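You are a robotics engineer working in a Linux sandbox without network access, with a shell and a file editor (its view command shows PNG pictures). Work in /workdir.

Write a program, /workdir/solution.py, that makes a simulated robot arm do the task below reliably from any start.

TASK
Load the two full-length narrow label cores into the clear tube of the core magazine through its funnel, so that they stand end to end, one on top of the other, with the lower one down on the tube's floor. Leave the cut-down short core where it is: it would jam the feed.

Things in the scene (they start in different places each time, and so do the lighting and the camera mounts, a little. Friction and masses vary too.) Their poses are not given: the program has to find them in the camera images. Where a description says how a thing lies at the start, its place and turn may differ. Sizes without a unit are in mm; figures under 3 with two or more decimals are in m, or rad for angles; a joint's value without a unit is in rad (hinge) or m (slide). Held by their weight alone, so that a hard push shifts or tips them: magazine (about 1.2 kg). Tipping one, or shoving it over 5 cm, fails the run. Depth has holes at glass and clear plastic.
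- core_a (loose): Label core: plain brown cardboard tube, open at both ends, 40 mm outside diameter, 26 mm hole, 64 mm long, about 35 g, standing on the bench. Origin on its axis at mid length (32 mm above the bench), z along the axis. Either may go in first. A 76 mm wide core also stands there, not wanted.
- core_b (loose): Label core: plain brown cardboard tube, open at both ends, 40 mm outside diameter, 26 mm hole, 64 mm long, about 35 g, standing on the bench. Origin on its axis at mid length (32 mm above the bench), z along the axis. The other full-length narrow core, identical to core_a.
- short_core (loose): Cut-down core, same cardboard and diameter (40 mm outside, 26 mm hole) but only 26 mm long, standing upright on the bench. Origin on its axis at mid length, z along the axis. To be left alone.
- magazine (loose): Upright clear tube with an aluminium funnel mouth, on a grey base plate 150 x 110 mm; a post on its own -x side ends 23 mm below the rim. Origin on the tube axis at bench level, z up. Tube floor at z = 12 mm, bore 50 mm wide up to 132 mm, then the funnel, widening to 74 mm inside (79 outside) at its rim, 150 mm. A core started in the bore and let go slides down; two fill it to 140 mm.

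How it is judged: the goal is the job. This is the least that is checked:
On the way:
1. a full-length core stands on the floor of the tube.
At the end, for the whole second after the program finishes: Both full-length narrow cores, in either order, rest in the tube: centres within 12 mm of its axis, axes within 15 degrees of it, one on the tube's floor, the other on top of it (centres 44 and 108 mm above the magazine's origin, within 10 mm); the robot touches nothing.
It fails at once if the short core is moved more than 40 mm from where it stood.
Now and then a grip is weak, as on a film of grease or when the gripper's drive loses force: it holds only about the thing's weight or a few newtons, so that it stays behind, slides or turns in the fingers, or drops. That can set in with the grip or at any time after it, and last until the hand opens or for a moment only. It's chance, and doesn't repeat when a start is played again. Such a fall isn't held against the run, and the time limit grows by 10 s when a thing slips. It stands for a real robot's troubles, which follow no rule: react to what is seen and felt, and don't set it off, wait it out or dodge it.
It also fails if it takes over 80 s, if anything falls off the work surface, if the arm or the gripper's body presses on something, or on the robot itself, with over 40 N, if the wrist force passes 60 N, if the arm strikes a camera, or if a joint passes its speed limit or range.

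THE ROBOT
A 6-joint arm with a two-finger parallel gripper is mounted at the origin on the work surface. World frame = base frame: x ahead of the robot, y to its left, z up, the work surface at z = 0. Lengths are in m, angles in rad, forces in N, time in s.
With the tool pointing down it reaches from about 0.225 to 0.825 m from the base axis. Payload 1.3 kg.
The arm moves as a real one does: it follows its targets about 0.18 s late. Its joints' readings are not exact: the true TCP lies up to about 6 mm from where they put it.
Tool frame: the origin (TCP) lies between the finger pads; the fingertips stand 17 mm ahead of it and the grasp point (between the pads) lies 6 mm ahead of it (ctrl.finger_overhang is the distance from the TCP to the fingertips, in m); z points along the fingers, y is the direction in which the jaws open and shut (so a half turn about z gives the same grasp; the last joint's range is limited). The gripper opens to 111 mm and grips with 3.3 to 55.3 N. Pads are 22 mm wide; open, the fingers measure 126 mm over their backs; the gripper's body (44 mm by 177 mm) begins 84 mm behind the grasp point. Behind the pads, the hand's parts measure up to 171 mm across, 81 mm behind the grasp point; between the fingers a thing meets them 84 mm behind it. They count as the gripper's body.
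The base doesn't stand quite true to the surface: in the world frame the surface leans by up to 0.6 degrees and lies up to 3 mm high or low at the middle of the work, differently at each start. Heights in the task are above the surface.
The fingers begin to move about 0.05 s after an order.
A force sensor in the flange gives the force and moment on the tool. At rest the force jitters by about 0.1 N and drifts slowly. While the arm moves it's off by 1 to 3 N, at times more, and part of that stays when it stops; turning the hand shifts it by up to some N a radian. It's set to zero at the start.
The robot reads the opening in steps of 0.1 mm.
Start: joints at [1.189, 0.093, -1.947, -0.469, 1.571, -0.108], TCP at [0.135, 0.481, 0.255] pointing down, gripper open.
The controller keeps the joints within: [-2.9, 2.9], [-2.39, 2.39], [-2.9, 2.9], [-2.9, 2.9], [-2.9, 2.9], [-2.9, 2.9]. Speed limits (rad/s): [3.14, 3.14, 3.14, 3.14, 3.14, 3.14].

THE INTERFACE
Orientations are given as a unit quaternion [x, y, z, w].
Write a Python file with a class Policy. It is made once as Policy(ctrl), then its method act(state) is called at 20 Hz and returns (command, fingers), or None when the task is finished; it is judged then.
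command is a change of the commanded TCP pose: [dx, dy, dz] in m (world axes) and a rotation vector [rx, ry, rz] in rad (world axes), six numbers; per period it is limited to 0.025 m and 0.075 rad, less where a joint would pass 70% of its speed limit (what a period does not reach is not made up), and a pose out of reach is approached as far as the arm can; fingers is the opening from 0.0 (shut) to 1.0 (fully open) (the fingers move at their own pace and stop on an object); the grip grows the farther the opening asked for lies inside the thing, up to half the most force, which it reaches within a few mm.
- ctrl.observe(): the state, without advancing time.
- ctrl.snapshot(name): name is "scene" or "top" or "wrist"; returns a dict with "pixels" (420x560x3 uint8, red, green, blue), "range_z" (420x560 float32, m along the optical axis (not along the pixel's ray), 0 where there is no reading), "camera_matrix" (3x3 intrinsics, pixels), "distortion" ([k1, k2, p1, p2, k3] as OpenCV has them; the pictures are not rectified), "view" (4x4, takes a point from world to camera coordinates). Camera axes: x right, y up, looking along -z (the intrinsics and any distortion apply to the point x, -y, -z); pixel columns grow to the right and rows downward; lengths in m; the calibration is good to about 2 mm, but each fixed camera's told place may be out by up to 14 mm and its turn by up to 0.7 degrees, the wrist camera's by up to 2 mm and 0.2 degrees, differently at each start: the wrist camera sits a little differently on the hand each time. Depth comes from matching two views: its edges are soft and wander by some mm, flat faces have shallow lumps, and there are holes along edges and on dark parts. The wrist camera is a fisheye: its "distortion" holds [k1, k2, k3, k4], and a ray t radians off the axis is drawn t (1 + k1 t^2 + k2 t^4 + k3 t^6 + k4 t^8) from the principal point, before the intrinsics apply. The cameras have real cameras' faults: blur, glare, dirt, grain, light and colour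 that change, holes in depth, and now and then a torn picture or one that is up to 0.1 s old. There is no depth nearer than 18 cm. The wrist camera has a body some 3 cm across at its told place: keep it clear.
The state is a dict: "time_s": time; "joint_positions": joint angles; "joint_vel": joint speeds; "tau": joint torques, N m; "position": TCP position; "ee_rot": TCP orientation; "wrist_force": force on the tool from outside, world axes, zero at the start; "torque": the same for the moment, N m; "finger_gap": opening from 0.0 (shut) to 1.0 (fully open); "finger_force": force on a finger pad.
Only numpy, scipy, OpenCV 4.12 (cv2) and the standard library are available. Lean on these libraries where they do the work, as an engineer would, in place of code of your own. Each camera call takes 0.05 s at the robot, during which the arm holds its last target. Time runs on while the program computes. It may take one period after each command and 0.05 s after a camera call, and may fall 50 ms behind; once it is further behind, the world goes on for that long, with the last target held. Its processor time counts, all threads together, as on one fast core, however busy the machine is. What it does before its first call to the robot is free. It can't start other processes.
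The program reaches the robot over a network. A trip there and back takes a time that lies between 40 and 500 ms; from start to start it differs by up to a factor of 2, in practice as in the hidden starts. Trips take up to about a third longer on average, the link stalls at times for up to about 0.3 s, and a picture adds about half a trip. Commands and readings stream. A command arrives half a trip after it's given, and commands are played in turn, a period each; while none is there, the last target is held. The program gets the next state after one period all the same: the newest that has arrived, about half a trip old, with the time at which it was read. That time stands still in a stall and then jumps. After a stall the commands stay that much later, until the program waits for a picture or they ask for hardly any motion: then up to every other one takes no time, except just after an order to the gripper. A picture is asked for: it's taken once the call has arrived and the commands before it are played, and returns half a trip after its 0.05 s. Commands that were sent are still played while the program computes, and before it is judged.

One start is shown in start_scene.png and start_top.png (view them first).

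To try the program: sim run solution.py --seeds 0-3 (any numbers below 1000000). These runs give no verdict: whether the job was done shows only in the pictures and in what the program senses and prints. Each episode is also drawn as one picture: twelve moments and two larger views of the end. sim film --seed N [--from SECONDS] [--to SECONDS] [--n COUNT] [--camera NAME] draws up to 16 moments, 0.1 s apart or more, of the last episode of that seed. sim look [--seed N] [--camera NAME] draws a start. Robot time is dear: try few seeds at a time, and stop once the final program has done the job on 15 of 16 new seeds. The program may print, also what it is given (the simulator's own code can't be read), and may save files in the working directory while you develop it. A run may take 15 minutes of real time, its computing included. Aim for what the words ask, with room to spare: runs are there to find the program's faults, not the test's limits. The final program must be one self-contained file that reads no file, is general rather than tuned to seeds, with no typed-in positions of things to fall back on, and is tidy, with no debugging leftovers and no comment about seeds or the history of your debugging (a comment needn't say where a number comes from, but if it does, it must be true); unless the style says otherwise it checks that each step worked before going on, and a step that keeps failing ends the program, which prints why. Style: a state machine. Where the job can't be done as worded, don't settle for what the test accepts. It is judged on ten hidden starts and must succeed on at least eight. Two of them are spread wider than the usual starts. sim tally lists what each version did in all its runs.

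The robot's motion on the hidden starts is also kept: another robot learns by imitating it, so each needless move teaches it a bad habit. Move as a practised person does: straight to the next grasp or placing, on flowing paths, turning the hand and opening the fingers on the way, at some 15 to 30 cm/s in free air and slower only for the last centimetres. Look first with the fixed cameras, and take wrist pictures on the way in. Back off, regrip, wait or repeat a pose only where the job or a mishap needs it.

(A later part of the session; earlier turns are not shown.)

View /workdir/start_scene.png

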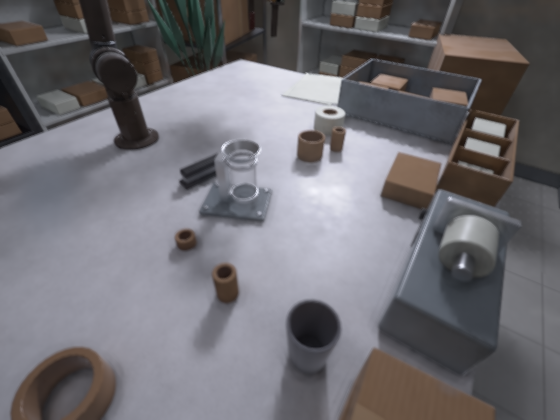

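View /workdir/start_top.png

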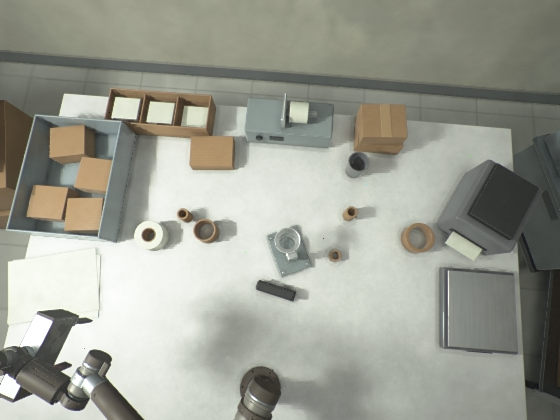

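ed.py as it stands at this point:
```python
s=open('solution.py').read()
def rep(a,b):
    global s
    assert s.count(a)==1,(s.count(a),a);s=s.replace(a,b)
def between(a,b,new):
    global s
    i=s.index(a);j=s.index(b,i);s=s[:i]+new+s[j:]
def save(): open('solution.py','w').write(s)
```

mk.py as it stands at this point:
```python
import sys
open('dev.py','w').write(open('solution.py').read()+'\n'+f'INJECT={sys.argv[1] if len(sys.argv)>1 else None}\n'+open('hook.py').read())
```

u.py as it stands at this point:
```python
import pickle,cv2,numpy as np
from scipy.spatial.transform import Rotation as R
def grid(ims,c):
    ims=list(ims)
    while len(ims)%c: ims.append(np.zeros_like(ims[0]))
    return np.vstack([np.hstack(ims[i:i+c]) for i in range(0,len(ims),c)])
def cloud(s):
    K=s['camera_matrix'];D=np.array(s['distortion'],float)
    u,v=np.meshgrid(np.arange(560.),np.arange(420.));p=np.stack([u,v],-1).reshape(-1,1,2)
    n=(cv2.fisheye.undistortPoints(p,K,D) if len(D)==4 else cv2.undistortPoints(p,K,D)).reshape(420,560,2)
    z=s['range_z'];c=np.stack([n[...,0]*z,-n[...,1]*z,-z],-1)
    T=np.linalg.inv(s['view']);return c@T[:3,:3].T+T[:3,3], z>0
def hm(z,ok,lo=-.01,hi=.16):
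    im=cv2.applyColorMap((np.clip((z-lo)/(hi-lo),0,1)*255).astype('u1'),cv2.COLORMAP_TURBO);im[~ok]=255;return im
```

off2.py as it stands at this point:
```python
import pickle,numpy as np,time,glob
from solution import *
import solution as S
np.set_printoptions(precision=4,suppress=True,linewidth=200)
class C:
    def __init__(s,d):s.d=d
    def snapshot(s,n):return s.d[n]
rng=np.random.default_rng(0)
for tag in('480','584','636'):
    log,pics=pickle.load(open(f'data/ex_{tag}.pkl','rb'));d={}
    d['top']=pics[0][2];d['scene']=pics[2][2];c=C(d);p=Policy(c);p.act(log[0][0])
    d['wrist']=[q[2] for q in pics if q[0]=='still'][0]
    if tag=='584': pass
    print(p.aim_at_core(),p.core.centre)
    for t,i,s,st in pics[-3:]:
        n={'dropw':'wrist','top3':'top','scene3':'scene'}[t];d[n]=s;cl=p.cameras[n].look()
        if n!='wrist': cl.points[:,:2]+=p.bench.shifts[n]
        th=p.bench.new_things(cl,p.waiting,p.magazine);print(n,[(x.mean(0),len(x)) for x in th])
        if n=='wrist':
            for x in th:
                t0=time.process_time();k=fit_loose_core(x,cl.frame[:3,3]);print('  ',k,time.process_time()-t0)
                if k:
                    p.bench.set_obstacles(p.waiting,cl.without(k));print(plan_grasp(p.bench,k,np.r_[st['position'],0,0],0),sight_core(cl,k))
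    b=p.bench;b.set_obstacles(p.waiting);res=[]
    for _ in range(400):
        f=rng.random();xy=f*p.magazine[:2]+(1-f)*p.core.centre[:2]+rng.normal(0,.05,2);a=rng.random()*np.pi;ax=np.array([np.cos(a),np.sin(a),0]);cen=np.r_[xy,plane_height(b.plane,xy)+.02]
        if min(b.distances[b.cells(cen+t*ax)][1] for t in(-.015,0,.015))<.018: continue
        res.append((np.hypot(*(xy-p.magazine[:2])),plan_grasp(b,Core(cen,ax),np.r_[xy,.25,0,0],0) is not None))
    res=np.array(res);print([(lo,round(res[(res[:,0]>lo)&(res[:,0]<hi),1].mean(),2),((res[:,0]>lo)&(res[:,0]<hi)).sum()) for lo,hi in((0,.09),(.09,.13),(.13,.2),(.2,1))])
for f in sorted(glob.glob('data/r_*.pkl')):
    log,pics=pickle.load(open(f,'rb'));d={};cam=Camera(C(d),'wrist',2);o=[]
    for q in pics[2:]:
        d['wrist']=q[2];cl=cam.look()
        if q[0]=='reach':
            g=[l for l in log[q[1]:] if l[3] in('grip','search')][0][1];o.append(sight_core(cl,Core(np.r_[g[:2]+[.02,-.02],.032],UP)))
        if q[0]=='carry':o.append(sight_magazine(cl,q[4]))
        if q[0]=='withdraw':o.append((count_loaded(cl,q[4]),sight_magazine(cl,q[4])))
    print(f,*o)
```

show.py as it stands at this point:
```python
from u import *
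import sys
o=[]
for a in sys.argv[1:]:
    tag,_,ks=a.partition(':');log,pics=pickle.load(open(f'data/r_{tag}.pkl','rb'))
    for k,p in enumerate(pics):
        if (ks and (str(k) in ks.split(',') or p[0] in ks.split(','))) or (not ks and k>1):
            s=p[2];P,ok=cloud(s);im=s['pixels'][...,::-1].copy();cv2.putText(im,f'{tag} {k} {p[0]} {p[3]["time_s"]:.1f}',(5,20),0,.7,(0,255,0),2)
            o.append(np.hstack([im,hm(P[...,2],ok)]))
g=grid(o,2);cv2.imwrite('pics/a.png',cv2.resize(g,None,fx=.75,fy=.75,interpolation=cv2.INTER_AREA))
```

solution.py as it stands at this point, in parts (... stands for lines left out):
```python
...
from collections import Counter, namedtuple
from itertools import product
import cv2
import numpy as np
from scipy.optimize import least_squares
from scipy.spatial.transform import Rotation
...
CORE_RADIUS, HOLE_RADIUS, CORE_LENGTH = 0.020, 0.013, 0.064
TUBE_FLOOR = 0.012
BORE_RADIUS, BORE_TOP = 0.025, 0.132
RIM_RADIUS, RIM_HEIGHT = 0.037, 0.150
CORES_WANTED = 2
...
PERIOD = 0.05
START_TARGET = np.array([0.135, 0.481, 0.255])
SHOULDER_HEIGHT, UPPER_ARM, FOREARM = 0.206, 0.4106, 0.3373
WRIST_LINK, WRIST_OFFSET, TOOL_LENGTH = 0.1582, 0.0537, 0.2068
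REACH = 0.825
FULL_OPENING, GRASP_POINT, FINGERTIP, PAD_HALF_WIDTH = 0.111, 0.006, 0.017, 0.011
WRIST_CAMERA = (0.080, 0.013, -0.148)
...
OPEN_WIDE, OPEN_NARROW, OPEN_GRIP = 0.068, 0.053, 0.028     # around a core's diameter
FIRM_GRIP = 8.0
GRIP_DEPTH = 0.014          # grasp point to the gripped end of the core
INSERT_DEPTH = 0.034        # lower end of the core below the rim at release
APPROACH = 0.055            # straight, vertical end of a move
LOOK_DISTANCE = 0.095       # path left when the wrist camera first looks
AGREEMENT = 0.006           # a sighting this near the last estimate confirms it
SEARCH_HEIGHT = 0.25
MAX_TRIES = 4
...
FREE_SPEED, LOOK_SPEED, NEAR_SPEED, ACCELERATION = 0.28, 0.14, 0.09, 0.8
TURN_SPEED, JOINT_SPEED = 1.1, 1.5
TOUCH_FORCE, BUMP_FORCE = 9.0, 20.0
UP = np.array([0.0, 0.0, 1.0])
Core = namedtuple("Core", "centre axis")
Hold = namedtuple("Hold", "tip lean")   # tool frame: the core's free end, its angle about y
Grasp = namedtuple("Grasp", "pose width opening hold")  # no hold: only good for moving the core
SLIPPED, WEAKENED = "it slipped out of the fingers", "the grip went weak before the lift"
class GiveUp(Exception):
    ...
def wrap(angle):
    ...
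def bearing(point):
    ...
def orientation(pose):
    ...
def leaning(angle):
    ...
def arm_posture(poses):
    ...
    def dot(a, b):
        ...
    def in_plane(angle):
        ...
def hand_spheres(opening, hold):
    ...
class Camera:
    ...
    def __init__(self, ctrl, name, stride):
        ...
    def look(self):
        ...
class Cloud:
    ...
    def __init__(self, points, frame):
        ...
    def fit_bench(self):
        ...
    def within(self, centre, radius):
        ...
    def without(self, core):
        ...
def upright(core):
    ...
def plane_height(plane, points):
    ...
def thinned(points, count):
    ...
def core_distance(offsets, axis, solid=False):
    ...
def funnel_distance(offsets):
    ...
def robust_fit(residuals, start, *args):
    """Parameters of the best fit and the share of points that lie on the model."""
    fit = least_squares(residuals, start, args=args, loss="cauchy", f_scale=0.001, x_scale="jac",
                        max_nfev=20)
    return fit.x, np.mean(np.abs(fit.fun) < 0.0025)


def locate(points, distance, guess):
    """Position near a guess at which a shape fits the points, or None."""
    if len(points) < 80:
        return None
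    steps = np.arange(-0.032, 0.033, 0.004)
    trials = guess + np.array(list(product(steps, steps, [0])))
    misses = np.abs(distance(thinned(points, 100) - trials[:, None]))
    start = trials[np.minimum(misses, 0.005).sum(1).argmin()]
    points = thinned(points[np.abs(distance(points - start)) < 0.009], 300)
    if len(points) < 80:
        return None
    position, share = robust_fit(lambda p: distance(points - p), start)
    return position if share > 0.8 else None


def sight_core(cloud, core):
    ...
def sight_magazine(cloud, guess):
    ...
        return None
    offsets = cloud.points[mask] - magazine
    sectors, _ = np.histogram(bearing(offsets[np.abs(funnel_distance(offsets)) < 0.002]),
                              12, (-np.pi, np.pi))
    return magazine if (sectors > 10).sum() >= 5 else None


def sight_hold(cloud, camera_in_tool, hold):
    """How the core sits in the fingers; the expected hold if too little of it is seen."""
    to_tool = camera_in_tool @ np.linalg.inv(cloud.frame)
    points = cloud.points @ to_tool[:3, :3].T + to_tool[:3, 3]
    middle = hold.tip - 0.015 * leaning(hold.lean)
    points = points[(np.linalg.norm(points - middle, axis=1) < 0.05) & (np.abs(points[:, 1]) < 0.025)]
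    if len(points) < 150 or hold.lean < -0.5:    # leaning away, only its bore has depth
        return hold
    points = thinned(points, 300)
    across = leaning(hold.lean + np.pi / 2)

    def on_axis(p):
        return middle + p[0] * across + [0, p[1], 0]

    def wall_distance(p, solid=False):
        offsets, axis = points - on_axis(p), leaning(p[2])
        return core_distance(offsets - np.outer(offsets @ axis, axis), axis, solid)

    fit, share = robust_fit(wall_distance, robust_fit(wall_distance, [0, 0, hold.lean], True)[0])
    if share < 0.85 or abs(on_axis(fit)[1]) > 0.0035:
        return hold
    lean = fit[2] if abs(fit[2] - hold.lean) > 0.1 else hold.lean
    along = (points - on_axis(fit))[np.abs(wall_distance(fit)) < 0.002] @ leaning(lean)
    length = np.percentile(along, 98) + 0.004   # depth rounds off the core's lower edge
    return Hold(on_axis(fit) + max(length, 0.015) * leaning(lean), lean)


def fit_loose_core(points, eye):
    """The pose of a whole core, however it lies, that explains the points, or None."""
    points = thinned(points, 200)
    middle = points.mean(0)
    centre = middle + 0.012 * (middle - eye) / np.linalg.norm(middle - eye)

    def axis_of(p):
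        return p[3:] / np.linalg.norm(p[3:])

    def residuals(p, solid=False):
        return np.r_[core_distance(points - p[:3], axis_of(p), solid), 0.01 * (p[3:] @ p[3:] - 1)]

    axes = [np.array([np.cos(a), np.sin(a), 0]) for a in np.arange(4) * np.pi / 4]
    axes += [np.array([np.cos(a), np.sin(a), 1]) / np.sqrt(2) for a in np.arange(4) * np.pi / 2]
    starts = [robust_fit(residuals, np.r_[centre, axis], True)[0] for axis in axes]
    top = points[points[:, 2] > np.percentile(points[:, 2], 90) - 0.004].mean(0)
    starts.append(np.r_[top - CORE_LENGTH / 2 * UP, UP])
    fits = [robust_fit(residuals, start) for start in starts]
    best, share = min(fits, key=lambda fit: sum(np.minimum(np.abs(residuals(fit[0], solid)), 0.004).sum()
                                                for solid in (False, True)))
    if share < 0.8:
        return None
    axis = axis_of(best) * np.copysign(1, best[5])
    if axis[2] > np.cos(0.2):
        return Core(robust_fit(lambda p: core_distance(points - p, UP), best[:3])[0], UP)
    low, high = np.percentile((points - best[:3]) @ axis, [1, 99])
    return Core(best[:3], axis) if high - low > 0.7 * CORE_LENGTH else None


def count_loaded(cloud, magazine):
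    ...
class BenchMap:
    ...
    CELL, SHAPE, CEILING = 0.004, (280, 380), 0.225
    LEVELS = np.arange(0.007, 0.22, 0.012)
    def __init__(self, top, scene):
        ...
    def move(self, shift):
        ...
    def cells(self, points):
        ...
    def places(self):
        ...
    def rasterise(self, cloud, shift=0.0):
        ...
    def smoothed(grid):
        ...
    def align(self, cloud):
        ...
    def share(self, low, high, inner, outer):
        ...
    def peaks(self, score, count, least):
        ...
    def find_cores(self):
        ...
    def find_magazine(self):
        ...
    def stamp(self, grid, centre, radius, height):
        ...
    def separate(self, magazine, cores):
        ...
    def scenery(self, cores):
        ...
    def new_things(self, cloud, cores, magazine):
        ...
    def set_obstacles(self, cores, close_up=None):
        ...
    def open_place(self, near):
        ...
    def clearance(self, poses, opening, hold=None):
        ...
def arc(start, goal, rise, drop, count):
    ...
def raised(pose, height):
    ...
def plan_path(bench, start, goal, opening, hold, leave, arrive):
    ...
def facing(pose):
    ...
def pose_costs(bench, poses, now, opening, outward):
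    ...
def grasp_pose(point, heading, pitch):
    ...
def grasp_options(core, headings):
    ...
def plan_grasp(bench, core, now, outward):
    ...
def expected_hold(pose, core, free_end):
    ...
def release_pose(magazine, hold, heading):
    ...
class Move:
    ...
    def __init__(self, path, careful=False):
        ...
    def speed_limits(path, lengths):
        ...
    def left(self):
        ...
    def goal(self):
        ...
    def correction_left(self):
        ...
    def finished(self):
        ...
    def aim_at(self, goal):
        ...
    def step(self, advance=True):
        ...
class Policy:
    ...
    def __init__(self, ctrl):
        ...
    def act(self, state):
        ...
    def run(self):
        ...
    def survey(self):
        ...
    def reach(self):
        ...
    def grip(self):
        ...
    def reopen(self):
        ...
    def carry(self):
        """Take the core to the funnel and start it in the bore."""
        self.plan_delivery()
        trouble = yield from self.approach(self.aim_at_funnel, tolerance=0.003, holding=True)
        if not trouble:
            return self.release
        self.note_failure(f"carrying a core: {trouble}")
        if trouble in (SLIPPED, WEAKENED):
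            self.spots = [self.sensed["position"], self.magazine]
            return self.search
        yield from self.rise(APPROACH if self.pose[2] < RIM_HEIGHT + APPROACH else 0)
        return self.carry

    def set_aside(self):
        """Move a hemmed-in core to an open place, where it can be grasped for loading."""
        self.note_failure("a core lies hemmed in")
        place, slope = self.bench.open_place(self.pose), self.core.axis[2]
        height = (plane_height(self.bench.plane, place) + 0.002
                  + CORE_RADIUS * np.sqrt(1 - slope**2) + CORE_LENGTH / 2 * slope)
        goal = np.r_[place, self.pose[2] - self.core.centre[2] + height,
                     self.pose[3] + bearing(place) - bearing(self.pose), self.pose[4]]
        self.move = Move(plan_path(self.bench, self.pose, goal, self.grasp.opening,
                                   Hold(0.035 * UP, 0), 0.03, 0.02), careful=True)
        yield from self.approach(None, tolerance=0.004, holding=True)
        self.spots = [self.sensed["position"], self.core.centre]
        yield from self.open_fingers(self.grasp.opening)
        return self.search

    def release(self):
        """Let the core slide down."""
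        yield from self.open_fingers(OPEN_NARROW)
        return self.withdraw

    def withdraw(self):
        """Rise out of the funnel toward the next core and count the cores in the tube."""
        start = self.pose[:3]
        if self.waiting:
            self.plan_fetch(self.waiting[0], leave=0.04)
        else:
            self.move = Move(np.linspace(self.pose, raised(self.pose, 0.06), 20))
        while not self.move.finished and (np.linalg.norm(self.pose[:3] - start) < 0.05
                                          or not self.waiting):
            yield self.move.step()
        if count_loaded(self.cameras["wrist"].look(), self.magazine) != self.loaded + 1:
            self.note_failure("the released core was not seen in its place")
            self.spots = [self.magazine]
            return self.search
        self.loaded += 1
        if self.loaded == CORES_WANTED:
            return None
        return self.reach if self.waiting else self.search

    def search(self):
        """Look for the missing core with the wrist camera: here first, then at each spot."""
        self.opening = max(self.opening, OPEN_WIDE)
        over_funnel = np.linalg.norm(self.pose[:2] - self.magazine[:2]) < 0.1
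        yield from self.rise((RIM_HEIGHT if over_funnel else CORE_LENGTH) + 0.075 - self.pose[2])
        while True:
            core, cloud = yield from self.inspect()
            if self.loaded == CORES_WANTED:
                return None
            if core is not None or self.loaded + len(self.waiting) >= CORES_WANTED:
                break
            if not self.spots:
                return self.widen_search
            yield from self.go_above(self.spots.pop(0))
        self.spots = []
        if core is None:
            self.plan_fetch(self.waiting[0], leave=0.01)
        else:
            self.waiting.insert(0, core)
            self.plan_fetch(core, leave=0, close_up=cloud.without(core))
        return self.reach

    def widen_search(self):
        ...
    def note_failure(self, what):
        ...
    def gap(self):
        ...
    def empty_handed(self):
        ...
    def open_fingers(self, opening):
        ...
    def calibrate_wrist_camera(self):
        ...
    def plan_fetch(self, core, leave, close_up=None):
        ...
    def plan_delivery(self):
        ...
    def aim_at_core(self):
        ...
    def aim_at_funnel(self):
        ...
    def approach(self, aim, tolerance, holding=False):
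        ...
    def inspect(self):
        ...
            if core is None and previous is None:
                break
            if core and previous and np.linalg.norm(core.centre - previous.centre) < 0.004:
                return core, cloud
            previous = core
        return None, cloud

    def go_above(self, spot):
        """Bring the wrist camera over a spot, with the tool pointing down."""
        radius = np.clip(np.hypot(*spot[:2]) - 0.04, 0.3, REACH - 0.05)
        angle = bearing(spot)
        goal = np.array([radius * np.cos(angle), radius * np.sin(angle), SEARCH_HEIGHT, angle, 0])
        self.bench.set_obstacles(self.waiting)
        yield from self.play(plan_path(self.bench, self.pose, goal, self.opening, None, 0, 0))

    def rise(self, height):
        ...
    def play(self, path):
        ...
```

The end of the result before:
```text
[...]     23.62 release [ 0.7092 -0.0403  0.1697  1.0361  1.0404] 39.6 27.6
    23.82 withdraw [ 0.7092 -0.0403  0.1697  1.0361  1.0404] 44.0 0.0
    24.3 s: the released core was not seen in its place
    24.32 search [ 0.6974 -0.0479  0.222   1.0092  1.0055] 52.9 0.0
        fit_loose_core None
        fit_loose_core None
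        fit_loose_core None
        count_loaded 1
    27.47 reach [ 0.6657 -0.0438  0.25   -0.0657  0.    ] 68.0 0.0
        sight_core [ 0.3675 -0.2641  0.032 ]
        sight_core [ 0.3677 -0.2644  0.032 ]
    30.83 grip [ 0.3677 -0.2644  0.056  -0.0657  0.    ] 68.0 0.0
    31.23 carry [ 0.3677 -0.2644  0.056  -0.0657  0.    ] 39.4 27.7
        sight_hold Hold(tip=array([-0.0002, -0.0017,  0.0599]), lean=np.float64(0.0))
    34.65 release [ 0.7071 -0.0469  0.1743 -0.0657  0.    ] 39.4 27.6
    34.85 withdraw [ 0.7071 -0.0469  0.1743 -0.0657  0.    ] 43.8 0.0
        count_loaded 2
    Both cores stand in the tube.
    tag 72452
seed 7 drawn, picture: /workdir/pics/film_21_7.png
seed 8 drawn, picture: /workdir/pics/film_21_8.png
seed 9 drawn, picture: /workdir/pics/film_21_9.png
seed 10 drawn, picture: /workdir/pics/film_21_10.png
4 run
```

```bash
cd /workdir; python3 - <<'E'
from ed import *
between("    fit = least_squares(","def locate",'''    fit = least_squares(lambda change: residuals(start + change, *args), np.zeros(len(start)),
                        loss="cauchy", f_scale=0.001, x_scale="jac", max_nfev=20)
    return start + fit.x, np.mean(np.abs(fit.fun) < 0.0025)


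''')
between("    def withdraw","    def search",'''    def withdraw(self):
        """Rise out of the funnel toward the next core and count the cores in the tube."""
        if abs(self.pose[4]) > 0.2:     # a pitched hand cannot see down the tube
            yield from self.go_above(self.magazine, leave=0.03)
            leave = 0
        else:
            leave = 0.04
        if self.waiting:
            start = self.pose[:3]
            self.plan_fetch(self.waiting[0], leave)
            while np.linalg.norm(self.pose[:3] - start) < 1.25 * leave:
                yield self.move.step()
        else:
            yield from self.rise(1.5 * leave)
        if count_loaded(self.cameras["wrist"].look(), self.magazine) != self.loaded + 1:
            self.note_failure("the released core was not seen in its place")
            self.spots = [self.magazine]
            return self.search
        self.loaded += 1
        if self.loaded == CORES_WANTED:
            return None
        return self.reach if self.waiting else self.search

''')
rep("def go_above(self, spot):","def go_above(self, spot, leave=0.0):")
rep("self.opening, None, 0, 0))","self.opening, None, leave, 0))")
save()
E
cat >> hook.py <<'E'
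if INJECT and INJECT[0]=='skew':
    _pg=plan_grasp;_k=[0]
    def plan_grasp(*a):
        g=_pg(*a)
        if _k[0]<2: g=g._replace(pose=g.pose+[0,0,.009,0,INJECT[1]*(1,-1)[_k[0]]]);_k[0]+=1
        return g
E
python3 mk.py "('skew',0.25,0)"; sim run dev.py --seeds 11-12 | grep -v -e sight_core;  python3 mk.py "('d',0.055,1)"; sim run dev.py --seeds 13-16 | grep -v -e sight_ 
```

```text
seed 11: ran (19.19 s, 0.22 s of it while the program computed)
  peaks (forces smoothed over 0.04 s; joint_speed as a share of its limit): {'wrist_N': 6.64, 'joint_speed': 0.31}
  printed:
    0.00 survey [0.135  0.481  0.255  1.2952 0.    ] 111.0 0.0
    0.00 reach [0.135  0.481  0.255  1.2952 0.    ] 111.0 0.0
    5.04 grip [ 0.5824 -0.2397  0.0613  0.0268  0.25  ] 68.0 0.0
    5.43 carry [ 0.5824 -0.2397  0.0613  0.0268  0.25  ] 38.9 27.7
        sight_magazine None
        sight_magazine [ 0.4284 -0.1087 -0.0038]
        sight_hold Hold(tip=array([ 0.0239, -0.0008,  0.0634]), lean=np.float64(0.24532771903861939))
        sight_magazine [ 0.428  -0.109  -0.0044]
        sight_hold Hold(tip=array([ 0.0239, -0.0008,  0.0634]), lean=np.float64(0.24532771903861939))
    8.36 release [ 0.4202 -0.11    0.1789  0.0268  0.2453] 38.6 24.9
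    8.56 withdraw [ 0.4202 -0.11    0.1789  0.0268  0.2453] 47.3 0.0
        count_loaded 1
    9.31 reach [ 0.3893 -0.0991  0.25   -0.2494  0.    ] 52.9 0.0
    11.88 grip [ 0.5394 -0.3326  0.0612 -0.2494 -0.25  ] 68.0 0.0
    12.23 carry [ 0.5394 -0.3326  0.0612 -0.2494 -0.25  ] 38.6 27.7
        sight_magazine None
        sight_magazine [ 0.428  -0.1086 -0.0044]
        sight_hold Hold(tip=array([ 0.   , -0.   ,  0.056]), lean=np.float64(0.0))
    14.8 s: carrying a core: the hand met something
    15.35 carry [ 0.428  -0.1086  0.2226 -0.2494  0.    ] 38.6 27.6
        sight_magazine [ 0.4159 -0.106  -0.0045]
        sight_hold Hold(tip=array([ 0.   , -0.   ,  0.056]), lean=np.float64(0.0))
        sight_magazine [ 0.416  -0.1059 -0.0043]
        sight_hold Hold(tip=array([ 0.   , -0.   ,  0.056]), lean=np.float64(0.0))
    16.98 release [ 0.416  -0.1059  0.1677 -0.2494  0.    ] 38.6 27.7
    17.18 withdraw [ 0.416  -0.1059  0.1677 -0.2494  0.    ] 47.1 0.0
        count_loaded 2
    Both cores stand in the tube.
    tag 68904
seed 12: ran (13.47 s, 0.2 s of it while the program computed)
  peaks (forces smoothed over 0.04 s; joint_speed as a share of its limit): {'wrist_N': 18.16, 'joint_speed': 0.24}
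  printed:
    0.00 survey [0.135  0.481  0.255  1.2928 0.    ] 111.0 0.0
    0.00 reach [0.135  0.481  0.255  1.2928 0.    ] 111.0 0.0
    3.98 grip [0.4926 0.2486 0.0645 0.4219 0.25  ] 68.0 0.0
    4.43 carry [0.4926 0.2486 0.0645 0.4219 0.25  ] 38.5 27.6
        sight_magazine [0.605  0.0736 0.0017]
        sight_hold Hold(tip=array([-0.   , -0.   ,  0.056]), lean=np.float64(-3.0814879110195774e-33))
        sight_magazine [0.6051 0.0739 0.0018]
        sight_hold Hold(tip=array([-0.   , -0.   ,  0.056]), lean=np.float64(-3.0814879110195774e-33))
    7.0 s: carrying a core: the hand met something
    7.60 carry [ 0.6051  0.0739  0.2328  0.4139 -0.    ] 38.5 27.6
        sight_magazine [0.6192 0.0765 0.0018]
        sight_hold Hold(tip=array([-0.   , -0.   ,  0.056]), lean=np.float64(-3.0814879110195774e-33))
        sight_magazine [0.6191 0.0767 0.002 ]
        sight_hold Hold(tip=array([-0.   , -0.   ,  0.056]), lean=np.float64(-3.0814879110195774e-33))
    8.8 s: carrying a core: the hand met something
    9.32 carry [ 0.6191  0.0767  0.2326  0.4139 -0.    ] 38.5 27.6
        sight_magazine [0.6335 0.0807 0.0021]
        sight_hold Hold(tip=array([-0.   , -0.   ,  0.056]), lean=np.float64(-3.0814879110195774e-33))
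        sight_magazine [0.6335 0.0807 0.0022]
        sight_hold Hold(tip=array([-0.   , -0.   ,  0.056]), lean=np.float64(-3.0814879110195774e-33))
    10.4 s: carrying a core: the hand met something
    10.96 carry [ 0.6335  0.0807  0.2367  0.4139 -0.    ] 38.5 27.6
        sight_magazine [0.6447 0.0841 0.0021]
        sight_hold Hold(tip=array([-0.   , -0.   ,  0.056]), lean=np.float64(-3.0814879110195774e-33))
        sight_magazine [0.6447 0.0841 0.0022]
        sight_hold Hold(tip=array([-0.   , -0.   ,  0.056]), lean=np.float64(-3.0814879110195774e-33))
    12.1 s: carrying a core: the hand met something
    Stopped with 0 of 2 cores loaded: carrying a core: the hand met something (4 times).
    tag 2959
seed 11 drawn, picture: /workdir/pics/film_23_11.png
seed 12 drawn, picture: /workdir/pics/film_23_12.png
2 run
seed 13: ran (15.08 s, 0.21 s of it while the program computed)
  peaks (forces smoothed over 0.04 s; joint_speed as a share of its limit): {'wrist_N': 2.33, 'joint_speed': 0.24}
  printed:
    0.00 survey [0.135  0.481  0.255  1.3001 0.    ] 111.0 0.0
    0.00 reach [0.135  0.481  0.255  1.3001 0.    ] 111.0 0.0
    3.59 grip [0.4909 0.2149 0.0571 0.4275 0.    ] 68.0 0.0
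    4.02 carry [0.4909 0.2149 0.0571 0.4275 0.    ] 38.6 27.6
    6.77 release [ 0.5444  0.0682  0.206   0.4225 -0.    ] 38.6 27.6
    7.12 withdraw [ 0.5444  0.0682  0.206   0.4225 -0.    ] 48.2 0.0
        count_loaded 1
    7.57 reach [ 0.5452  0.062   0.2558  0.4225 -0.    ] 52.9 0.0
    10.24 grip [ 0.5813 -0.2107  0.0551  0.4225  0.    ] 68.0 0.0
    10.65 carry [ 0.5813 -0.2107  0.0551  0.4225  0.    ] 39.4 27.6
    INJECT [0.5488 0.0401 0.2501]
    12.9 s: carrying a core: it slipped out of the fingers
    12.92 search [0.5447 0.0682 0.1945 0.4225 0.    ] 31.6 0.0
        count_loaded 2
    Both cores stand in the tube.
    tag 31876
seed 14: ran (16.14 s, 0.2 s of it while the program computed)
  peaks (forces smoothed over 0.04 s; joint_speed as a share of its limit): {'wrist_N': 2.81, 'joint_speed': 0.24}
  printed:
    0.00 survey [0.135  0.481  0.255  1.2938 0.    ] 111.0 0.0
    0.00 reach [0.135  0.481  0.255  1.2938 0.    ] 111.0 0.0
    3.98 grip [0.5202 0.1729 0.0544 1.2938 0.    ] 68.0 0.0
    4.45 carry [0.5202 0.1729 0.0544 1.2938 0.    ] 38.6 27.6
    7.10 release [0.4625 0.0376 0.1717 0.3794 0.    ] 38.6 27.6
    7.30 withdraw [0.4625 0.0376 0.1717 0.3794 0.    ] 42.0 0.0
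        count_loaded 1
    7.80 reach [0.4637 0.0244 0.2238 0.3826 0.    ] 52.9 0.0
    10.75 grip [ 0.4979 -0.3645  0.0561  0.4788  0.    ] 68.0 0.0
    11.14 carry [ 0.4979 -0.3645  0.0561  0.4788  0.    ] 39.3 27.7
    INJECT [0.4658 0.0142 0.2481]
    13.9 s: carrying a core: it slipped out of the fingers
    13.90 search [0.4638 0.0379 0.1922 0.3788 0.    ] 29.8 0.0
        count_loaded 2
    Both cores stand in the tube.
    tag 61040
seed 15: ran (23.6 s, 0.41 s of it while the program computed)
  peaks (forces smoothed over 0.04 s; joint_speed as a share of its limit): {'wrist_N': 2.89, 'joint_speed': 0.4}
  printed:
    0.00 survey [0.135  0.481  0.255  1.2966 0.    ] 111.0 0.0
    0.00 reach [0.135  0.481  0.255  1.2966 0.    ] 111.0 0.0
    3.63 grip [0.5563 0.291  0.0567 0.287  0.    ] 68.0 0.0
    4.07 carry [0.5563 0.291  0.0567 0.287  0.    ] 39.4 27.6
    7.20 release [ 0.6162 -0.0054  0.1713  0.287   0.    ] 39.4 27.6
    7.46 withdraw [ 0.6162 -0.0054  0.1713  0.287   0.    ] 47.0 0.0
        count_loaded 1
    7.90 reach [ 0.6161 -0.012   0.2228  0.287   0.    ] 52.9 0.0
    10.29 grip [ 0.6155 -0.2291  0.0529  0.287   0.    ] 68.0 0.0
    10.69 carry [ 0.6155 -0.2291  0.0529  0.287   0.    ] 39.0 27.7
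    INJECT [ 0.6137 -0.0321  0.2446]
    12.8 s: carrying a core: it slipped out of the fingers
    12.82 search [ 0.6188 -0.0049  0.1955  0.287   0.    ] 32.3 0.0
        count_loaded None
        fit_loose_core Core(centre=array([0.6153, 0.0059, 0.1512]), axis=array([0.0047, 0.7869, 0.6171]))
        count_loaded None
        fit_loose_core Core(centre=array([0.6155, 0.0061, 0.1513]), axis=array([0.0109, 0.7881, 0.6155]))
    13.98 reach [ 0.6188 -0.0049  0.225   0.287   0.    ] 68.0 0.0
    17.12 grip [ 0.6174  0.021   0.1773 -1.5847 -0.4539] 68.0 0.0
    17.52 carry [ 0.6174  0.021   0.1773 -1.5847 -0.4539] 39.3 27.5
    20.02 release [ 0.6156 -0.0156  0.1791 -1.5847  0.4539] 39.1 27.5
    20.23 withdraw [ 0.6156 -0.0156  0.1791 -1.5847  0.4539] 44.5 0.0
        count_loaded 2
    Both cores stand in the tube.
    tag 50618
seed 16: ran (22.86 s, 0.42 s of it while the program computed)
  peaks (forces smoothed over 0.04 s; joint_speed as a share of its limit): {'wrist_N': 3.5, 'joint_speed': 0.4}
  printed:
    0.00 survey [0.135  0.481  0.255  1.2969 0.    ] 111.0 0.0
    0.00 reach [0.135  0.481  0.255  1.2969 0.    ] 111.0 0.0
    3.62 grip [0.4302 0.1299 0.0583 0.3139 0.    ] 68.0 0.0
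    4.05 carry [0.4302 0.1299 0.0583 0.3139 0.    ] 39.4 27.6
    6.82 release [0.577  0.015  0.1761 0.3139 0.    ] 39.4 27.6
    7.02 withdraw [0.577  0.015  0.1761 0.3139 0.    ] 44.8 0.0
        count_loaded 1
    7.46 reach [0.5752 0.0085 0.2292 0.3139 0.    ] 52.9 0.0
    9.61 grip [ 0.536  -0.1398  0.0592  0.3139  0.    ] 68.0 0.0
    10.01 carry [ 0.536  -0.1398  0.0592  0.3139  0.    ] 39.6 27.7
    INJECT [ 0.5672 -0.0093  0.2468]
    12.2 s: carrying a core: it slipped out of the fingers
    12.18 search [0.5779 0.0165 0.2595 0.3139 0.    ] 28.8 0.0
        count_loaded None
        fit_loose_core Core(centre=array([0.5783, 0.0252, 0.1516]), axis=array([0.1314, 0.6581, 0.7413]))
        count_loaded None
        fit_loose_core Core(centre=array([0.5784, 0.025 , 0.1516]), axis=array([0.1373, 0.6644, 0.7347]))
    12.95 reach [0.5779 0.0165 0.2595 0.3139 0.    ] 68.0 0.0
    16.22 grip [ 0.5821  0.0394  0.1792 -1.7746 -0.3728] 68.0 0.0
    16.61 carry [ 0.5821  0.0394  0.1792 -1.7746 -0.3728] 39.3 27.7
    19.09 release [ 0.5731  0.006   0.1833 -1.7746  0.3728] 39.3 27.6
    19.29 withdraw [ 0.5731  0.006   0.1833 -1.7746  0.3728] 45.6 0.0
        count_loaded 2
    Both cores stand in the tube.
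    tag 98716
seed 13 drawn, picture: /workdir/pics/film_27_13.png
seed 14 drawn, picture: /workdir/pics/film_27_14.png
seed 15 drawn, picture: /workdir/pics/film_27_15.png
seed 16 drawn, picture: /workdir/pics/film_27_16.png
4 run
```

```bash
cd /workdir; cat > off4.py <<'E'
import pickle,numpy as np,glob,sys
from solution import *
from u import grid
np.set_printoptions(precision=4,suppress=True,linewidth=200)
class C:
    def __init__(s,d):s.d=d
    def snapshot(s,n):return s.d[n]
o=[]
for f in sorted(glob.glob('data/r_*.pkl')):
    log,pics=pickle.load(open(f,'rb'));d={};cam=Camera(C(d),'wrist',2);tag=f[7:-4]
    g=[q for q in pics if q[0]=='grip']
    if not g: continue
    st=g[0][3];T=np.eye(4);T[:3,:3]=Rotation.from_quat(st['ee_rot']).as_matrix();T[:3,3]=st['position'];X=np.linalg.inv(g[0][2]['view']@T)
    for k,q in enumerate(pics):
        if q[0]!='carry':continue
        d['wrist']=q[2];cl=cam.look()
        gp=[l for l in log[:q[1]] if l[3]=='grip'][-1][1]
        if len(sys.argv)>1:
            if tag in sys.argv[1:] and len(o)<12:
                W=X@np.linalg.inv(cl.frame);P=cl.points@W[:3,:3].T+W[:3,3];P=P[np.linalg.norm(P-[0,0,.04],axis=1)<.06]
                im=np.zeros((420,420,3),'u1');im[:210]=q[2]['pixels'][170:380,70:490,::-1];cv2.putText(im,f'{tag} {k} {len(P)}',(5,20),0,.6,(0,255,0),2)
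                for p in P:
                    for u in(105+p[0]*2000,315+p[1]*2000): cv2.circle(im,(int(u),int(215+p[2]*2000)),0,(255,255,255))
                o.append(im)
        else:
            lean=gp[4]*(-1 if abs(abs(gp[4])-.785)<.02 else -2 if abs(abs(gp[4])-.52)<.02 else 0 if abs(gp[4])<.3 else -1)
            h=Hold(.006*UP+.05*leaning(lean),lean);r=sight_hold(cl,X,h)
            print(tag,k,round(gp[4],2),round(lean,2),'same' if r is h else r)
if o:cv2.imwrite('pics/a.png',grid(o,4))
E
python3 off4.py 31876 68904 2959 > /dev/null; sed -i 's/len(o)<12/k<(7 if tag=="2959" else 13)/' off4.py;  python3 off4.py 31876 68904 2959 19200
```

View /workdir/pics/a.png

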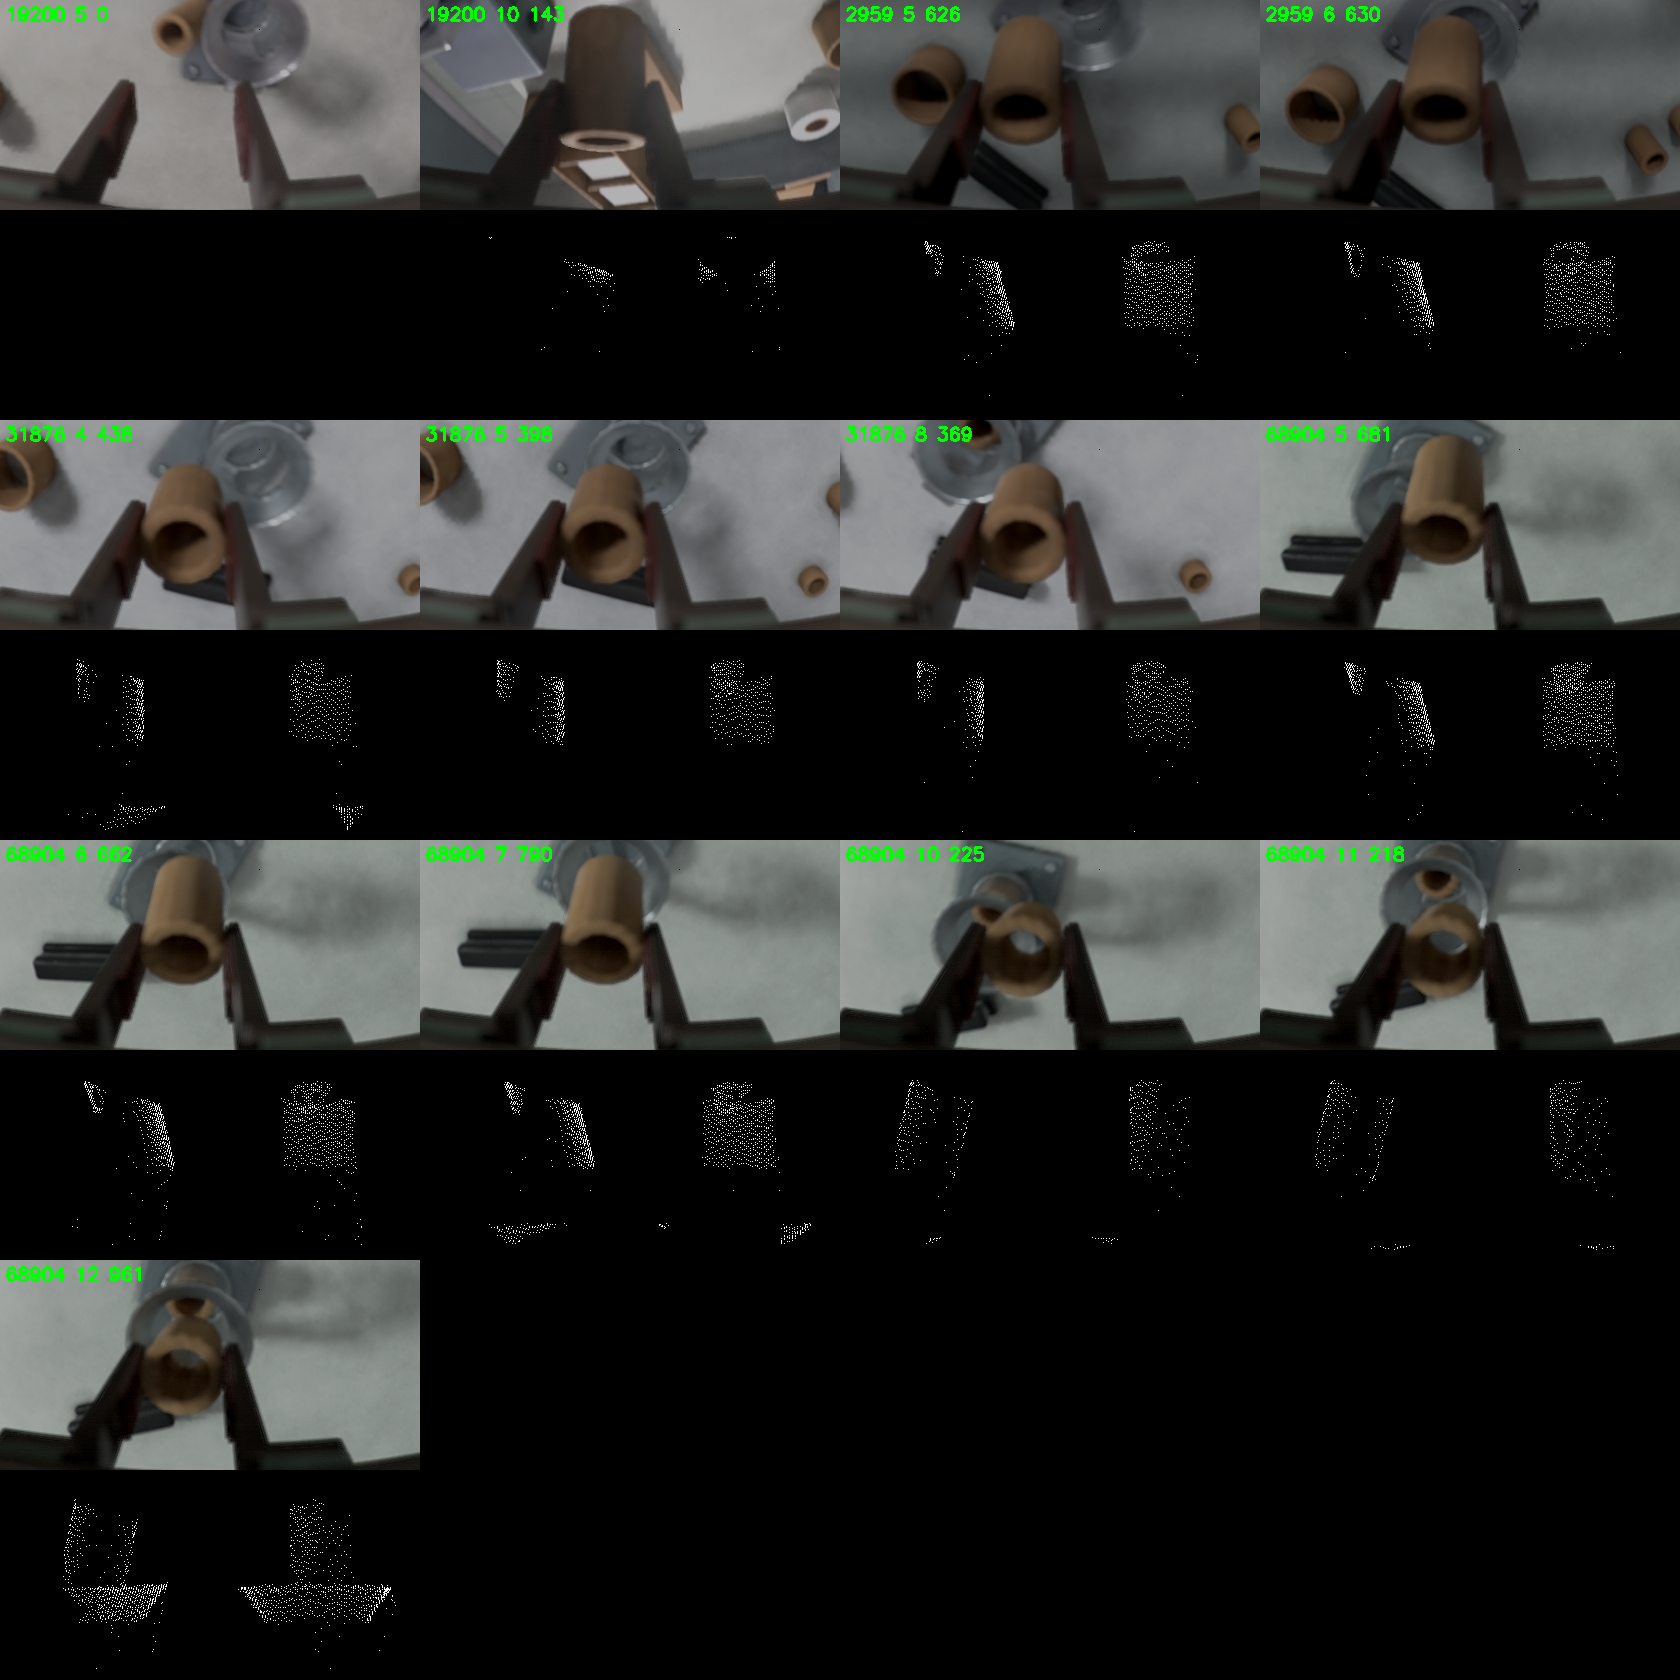

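```bash
cd /workdir; python3 - <<'E'
from ed import *
between("def sight_hold","def fit_loose_core",'''def sight_hold(cloud, camera_in_tool, hold):
    """How the core sits in the fingers; the expected hold if too little of it is seen.

    Between flat pads it can only slide, and turn about the jaw axis.
    """
    to_tool = camera_in_tool @ np.linalg.inv(cloud.frame)
    pivot = GRASP_POINT * UP
    points = cloud.points[cloud.heights > RIM_HEIGHT + 0.004] @ to_tool[:3, :3].T + to_tool[:3, 3] - pivot
    points = points[(np.linalg.norm(points, axis=1) < 0.078) & (np.abs(points[:, 1]) < 0.024)]
    if len(points) < 150 or abs(hold.lean) > 0.6:   # leaning that far, little of it has depth
        return hold

    def wall_distance(p, points):
        aside, y, lean = np.moveaxis(p, -1, 0)[..., None]
        across = points[:, 0] * np.cos(lean) - points[:, 2] * np.sin(lean) - aside
        radial = np.hypot(across, points[:, 1] - y)
        return np.maximum(radial - CORE_RADIUS, HOLE_RADIUS - radial)

    trials = np.array(list(product(np.arange(-0.01, 0.011, 0.002), (-0.0015, 0, 0.0015),
                                   np.arange(-0.7, 0.71, 0.05))))
    misses = np.minimum(np.abs(wall_distance(trials, thinned(points, 120))), 0.003).sum(1)
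    fit, share = robust_fit(wall_distance, trials[misses.argmin()], points)
    aside, y, lean = fit
    if share < 0.85 or abs(y) > 0.0035:
        return hold
    along = points[np.abs(wall_distance(fit, points)) < 0.002] @ leaning(lean)
    length = np.percentile(along, 95) + 0.004       # depth rounds off the core's lower edge
    length = max(length, CORE_LENGTH - GRIP_DEPTH)
    tip = pivot + aside * leaning(lean + np.pi / 2) + [0, y, 0] + length * leaning(lean)
    return Hold(tip, lean if abs(lean - hold.lean) > 0.08 else hold.lean)


''')
rep('''        self.note_failure(f"carrying a core: {trouble}")
''','''        tries = self.note_failure(f"carrying a core: {trouble}")
''')
rep('''        yield from self.rise(APPROACH if self.pose[2] < RIM_HEIGHT + APPROACH else 0)
        return self.carry
''','''        yield from self.rise(self.move.goal[2] + APPROACH + 0.02 - self.pose[2])
        return self.carry if tries % 2 else self.set_aside
''')
between("    def set_aside","        self.move = Move(plan_path(self.bench, self.pose, goal",'''    def set_aside(self):
        """Put a core that cannot be loaded as it is held in an open place, to grasp it anew."""
        self.note_failure("a core has to be set down and grasped anew")
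        taken, slope = self.grasp.pose, self.core.axis[2]
        place = self.bench.open_place(self.pose)
        height = (plane_height(self.bench.plane, place) + 0.002
                  + CORE_RADIUS * np.sqrt(1 - slope**2) + CORE_LENGTH / 2 * slope)
        goal = np.r_[place, taken[2] - self.core.centre[2] + height,
                     taken[3] + bearing(place) - bearing(taken), taken[4]]
''')
rep("Hold(0.035 * UP, 0), 0.03, 0.02), careful=True)","self.hold or Hold(0.035 * UP, 0), 0.03, 0.03), careful=True)")
save()
E
python3 off4.py
cat > v2.py <<'E'
import pickle,glob,numpy as np
o=[]
for f in sorted(glob.glob('data/r_*.pkl')):
    log,_=pickle.load(open(f,'rb'))
    for i in range(1,len(log)):
        if log[i][3] in('release','grip') and log[i-1][3]!=log[i][3]:
            j=i-1
            while log[j][1][2]<log[i][1][2]+.045:j-=1
            u=log[j-15][0]['wrist_force']
            for l in log[j-15:j]:u=u+.15*(l[0]['wrist_force']-u)
            p=np.array([np.linalg.norm(l[0]['wrist_force']-u) for l in log[j:i]])
            e=np.array([np.hypot(*(l[0]['position']-log[i][1][:3])[:2]) for l in log[j:i] if l[0]['position'][2]<log[i][1][2]+.022])
            o.append((round(p.max(),1),round(np.minimum(p[1:],p[:-1]).max(),1),round(e.max()*1e3,1),log[i][3],f[7:-4]))
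for x in sorted(o)[-14:]:print(*x)
print(np.percentile([x[2] for x in o if x[3]=='release'],[50,90,100]))
E
python3 v2.py
```

```text
11482 4 0.0 0.0 Hold(tip=array([-0.0007, -0.0016,  0.056 ]), lean=np.float64(0.0))
12039 5 0.0 0.0 same
12039 9 -0.52 1.05 same
12039 15 0.0 0.0 Hold(tip=array([-0.001, -0.001,  0.056]), lean=np.float64(0.0))
19200 5 0.0 0.0 same
19200 10 -0.79 0.79 same
19200 16 0.0 0.0 Hold(tip=array([0.0008, 0.0011, 0.0561]), lean=np.float64(0.0))
2959 5 0.25 0.0 Hold(tip=array([0.0152, 0.    , 0.0623]), lean=np.float64(0.2424587511842119))
2959 6 0.25 0.0 Hold(tip=array([0.0152, 0.0001, 0.0622]), lean=np.float64(0.24081363525770064))
2959 7 0.25 0.0 Hold(tip=array([0.0144, 0.    , 0.0587]), lean=np.float64(0.24360105646001076))
2959 8 0.25 0.0 Hold(tip=array([0.0152, 0.0001, 0.0621]), lean=np.float64(0.24594382624969013))
2959 9 0.25 0.0 Hold(tip=array([0.0145, 0.0001, 0.0594]), lean=np.float64(0.24299152490552))
2959 10 0.25 0.0 Hold(tip=array([0.0152, 0.0002, 0.0622]), lean=np.float64(0.24321873336931507))
2959 11 0.25 0.0 Hold(tip=array([0.0152, 0.0001, 0.0619]), lean=np.float64(0.24437001027726324))
2959 12 0.25 0.0 Hold(tip=array([0.0153, 0.0001, 0.0617]), lean=np.float64(0.24864145730454681))
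31876 4 0.0 0.0 Hold(tip=array([-0.0014,  0.0007,  0.056 ]), lean=np.float64(0.0))
31876 5 0.0 0.0 Hold(tip=array([-0.0013,  0.0007,  0.056 ]), lean=np.float64(0.0))
31876 8 0.0 0.0 Hold(tip=array([-0.0013,  0.0007,  0.056 ]), lean=np.float64(0.0))
3765 4 0.0 0.0 Hold(tip=array([ 0.0002, -0.0002,  0.056 ]), lean=np.float64(0.0))
41312 6 0.0 0.0 Hold(tip=array([-0.001 ,  0.0003,  0.056 ]), lean=np.float64(0.0))
41312 7 0.0 0.0 Hold(tip=array([-0.0011,  0.0005,  0.056 ]), lean=np.float64(0.0))
50284 5 0.0 0.0 Hold(tip=array([-0.0007,  0.0001,  0.056 ]), lean=np.float64(0.0))
50284 8 0.0 0.0 Hold(tip=array([ 0.0001, -0.0001,  0.056 ]), lean=np.float64(0.0))
50618 4 0.0 0.0 Hold(tip=array([-0.0003, -0.0033,  0.056 ]), lean=np.float64(0.0))
50618 7 0.0 0.0 Hold(tip=array([-0.0023, -0.0033,  0.056 ]), lean=np.float64(0.0))
50618 11 -0.45 0.45 Hold(tip=array([ 0.0183, -0.0014,  0.0603]), lean=np.float64(0.4538874329351885))
5925 5 0.0 0.0 Hold(tip=array([-0.0008,  0.0002,  0.056 ]), lean=np.float64(0.0))
5925 8 0.0 0.0 Hold(tip=array([-0.0009, -0.    ,  0.056 ]), lean=np.float64(0.0))
61040 5 0.0 0.0 Hold(tip=array([0.0002, 0.0012, 0.056 ]), lean=np.float64(0.0))
61040 8 0.0 0.0 Hold(tip=array([-0.0013,  0.001 ,  0.056 ]), lean=np.float64(0.0))
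68904 5 0.25 0.0 Hold(tip=array([0.0155, 0.0005, 0.0614]), lean=np.float64(0.23872800400575045))
68904 6 0.25 0.0 Hold(tip=array([0.0158, 0.0005, 0.0625]), lean=np.float64(0.24163641726638965))
68904 7 0.25 0.0 Hold(tip=array([0.0157, 0.0006, 0.0617]), lean=np.float64(0.24673833491034583))
68904 10 -0.25 -0.0 Hold(tip=array([-0.0154,  0.0009,  0.0593]), lean=np.float64(-0.2524313095724484))
68904 11 -0.25 -0.0 Hold(tip=array([-0.0157,  0.0009,  0.0609]), lean=np.float64(-0.2450923111296639))
68904 12 -0.25 -0.0 Hold(tip=array([-0.0099,  0.0008,  0.055 ]), lean=np.float64(-0.18526591309804646))
68904 13 -0.25 -0.0 Hold(tip=array([-0.0109,  0.0009,  0.0592]), lean=np.float64(-0.1947569595730986))
72452 7 0.0 0.0 same
72452 8 0.0 0.0 same
72452 15 -0.52 1.04 same
72452 22 0.0 0.0 Hold(tip=array([-0.0006, -0.0017,  0.056 ]), lean=np.float64(0.0))
77633 10 0.79 -0.79 same
77633 11 0.79 -0.79 same
77633 12 0.79 -0.79 same
77633 18 0.0 0.0 Hold(tip=array([-0.001 ,  0.0002,  0.056 ]), lean=np.float64(0.0))
82060 5 0.0 0.0 Hold(tip=array([-0.0012, -0.0003,  0.056 ]), lean=np.float64(0.0))
82060 8 0.0 0.0 Hold(tip=array([-0.0014, -0.0001,  0.056 ]), lean=np.float64(0.0))
95708 7 -0.52 1.05 same
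95708 13 0.0 0.0 Hold(tip=array([-0.0002, -0.0011,  0.056 ]), lean=np.float64(0.0))
98716 4 0.0 0.0 Hold(tip=array([-0.0005, -0.0004,  0.056 ]), lean=np.float64(0.0))
98716 5 0.0 0.0 Hold(tip=array([-0.0006, -0.0004,  0.056 ]), lean=np.float64(0.0))
98716 8 0.0 0.0 Hold(tip=array([-0.0005, -0.0006,  0.056 ]), lean=np.float64(0.0))
98716 9 0.0 0.0 Hold(tip=array([-0.0014,  0.0008,  0.0804]), lean=np.float64(0.0))
98716 10 0.0 0.0 same
98716 14 -0.37 0.37 Hold(tip=array([ 0.0147, -0.0004,  0.0615]), lean=np.float64(0.3727882201420409))
3.0 2.1 1.1 release 82060
3.1 2.2 1.1 grip 50618
3.4 2.1 4.6 release 19200
3.6 1.5 2.3 release 82060
3.6 2.0 0.7 grip 41312
3.7 2.6 3.7 grip 50284
3.8 2.6 3.9 release 12039
3.9 2.1 1.6 release 5925
4.3 1.8 1.5 release 3765
4.3 1.9 1.1 release 50618
4.5 2.8 3.1 release 12039
5.4 1.8 2.9 grip 61040
5.4 2.1 6.0 grip 3765
8.5 4.4 4.6 release 68904
[1.8 4.1 4.6]
```

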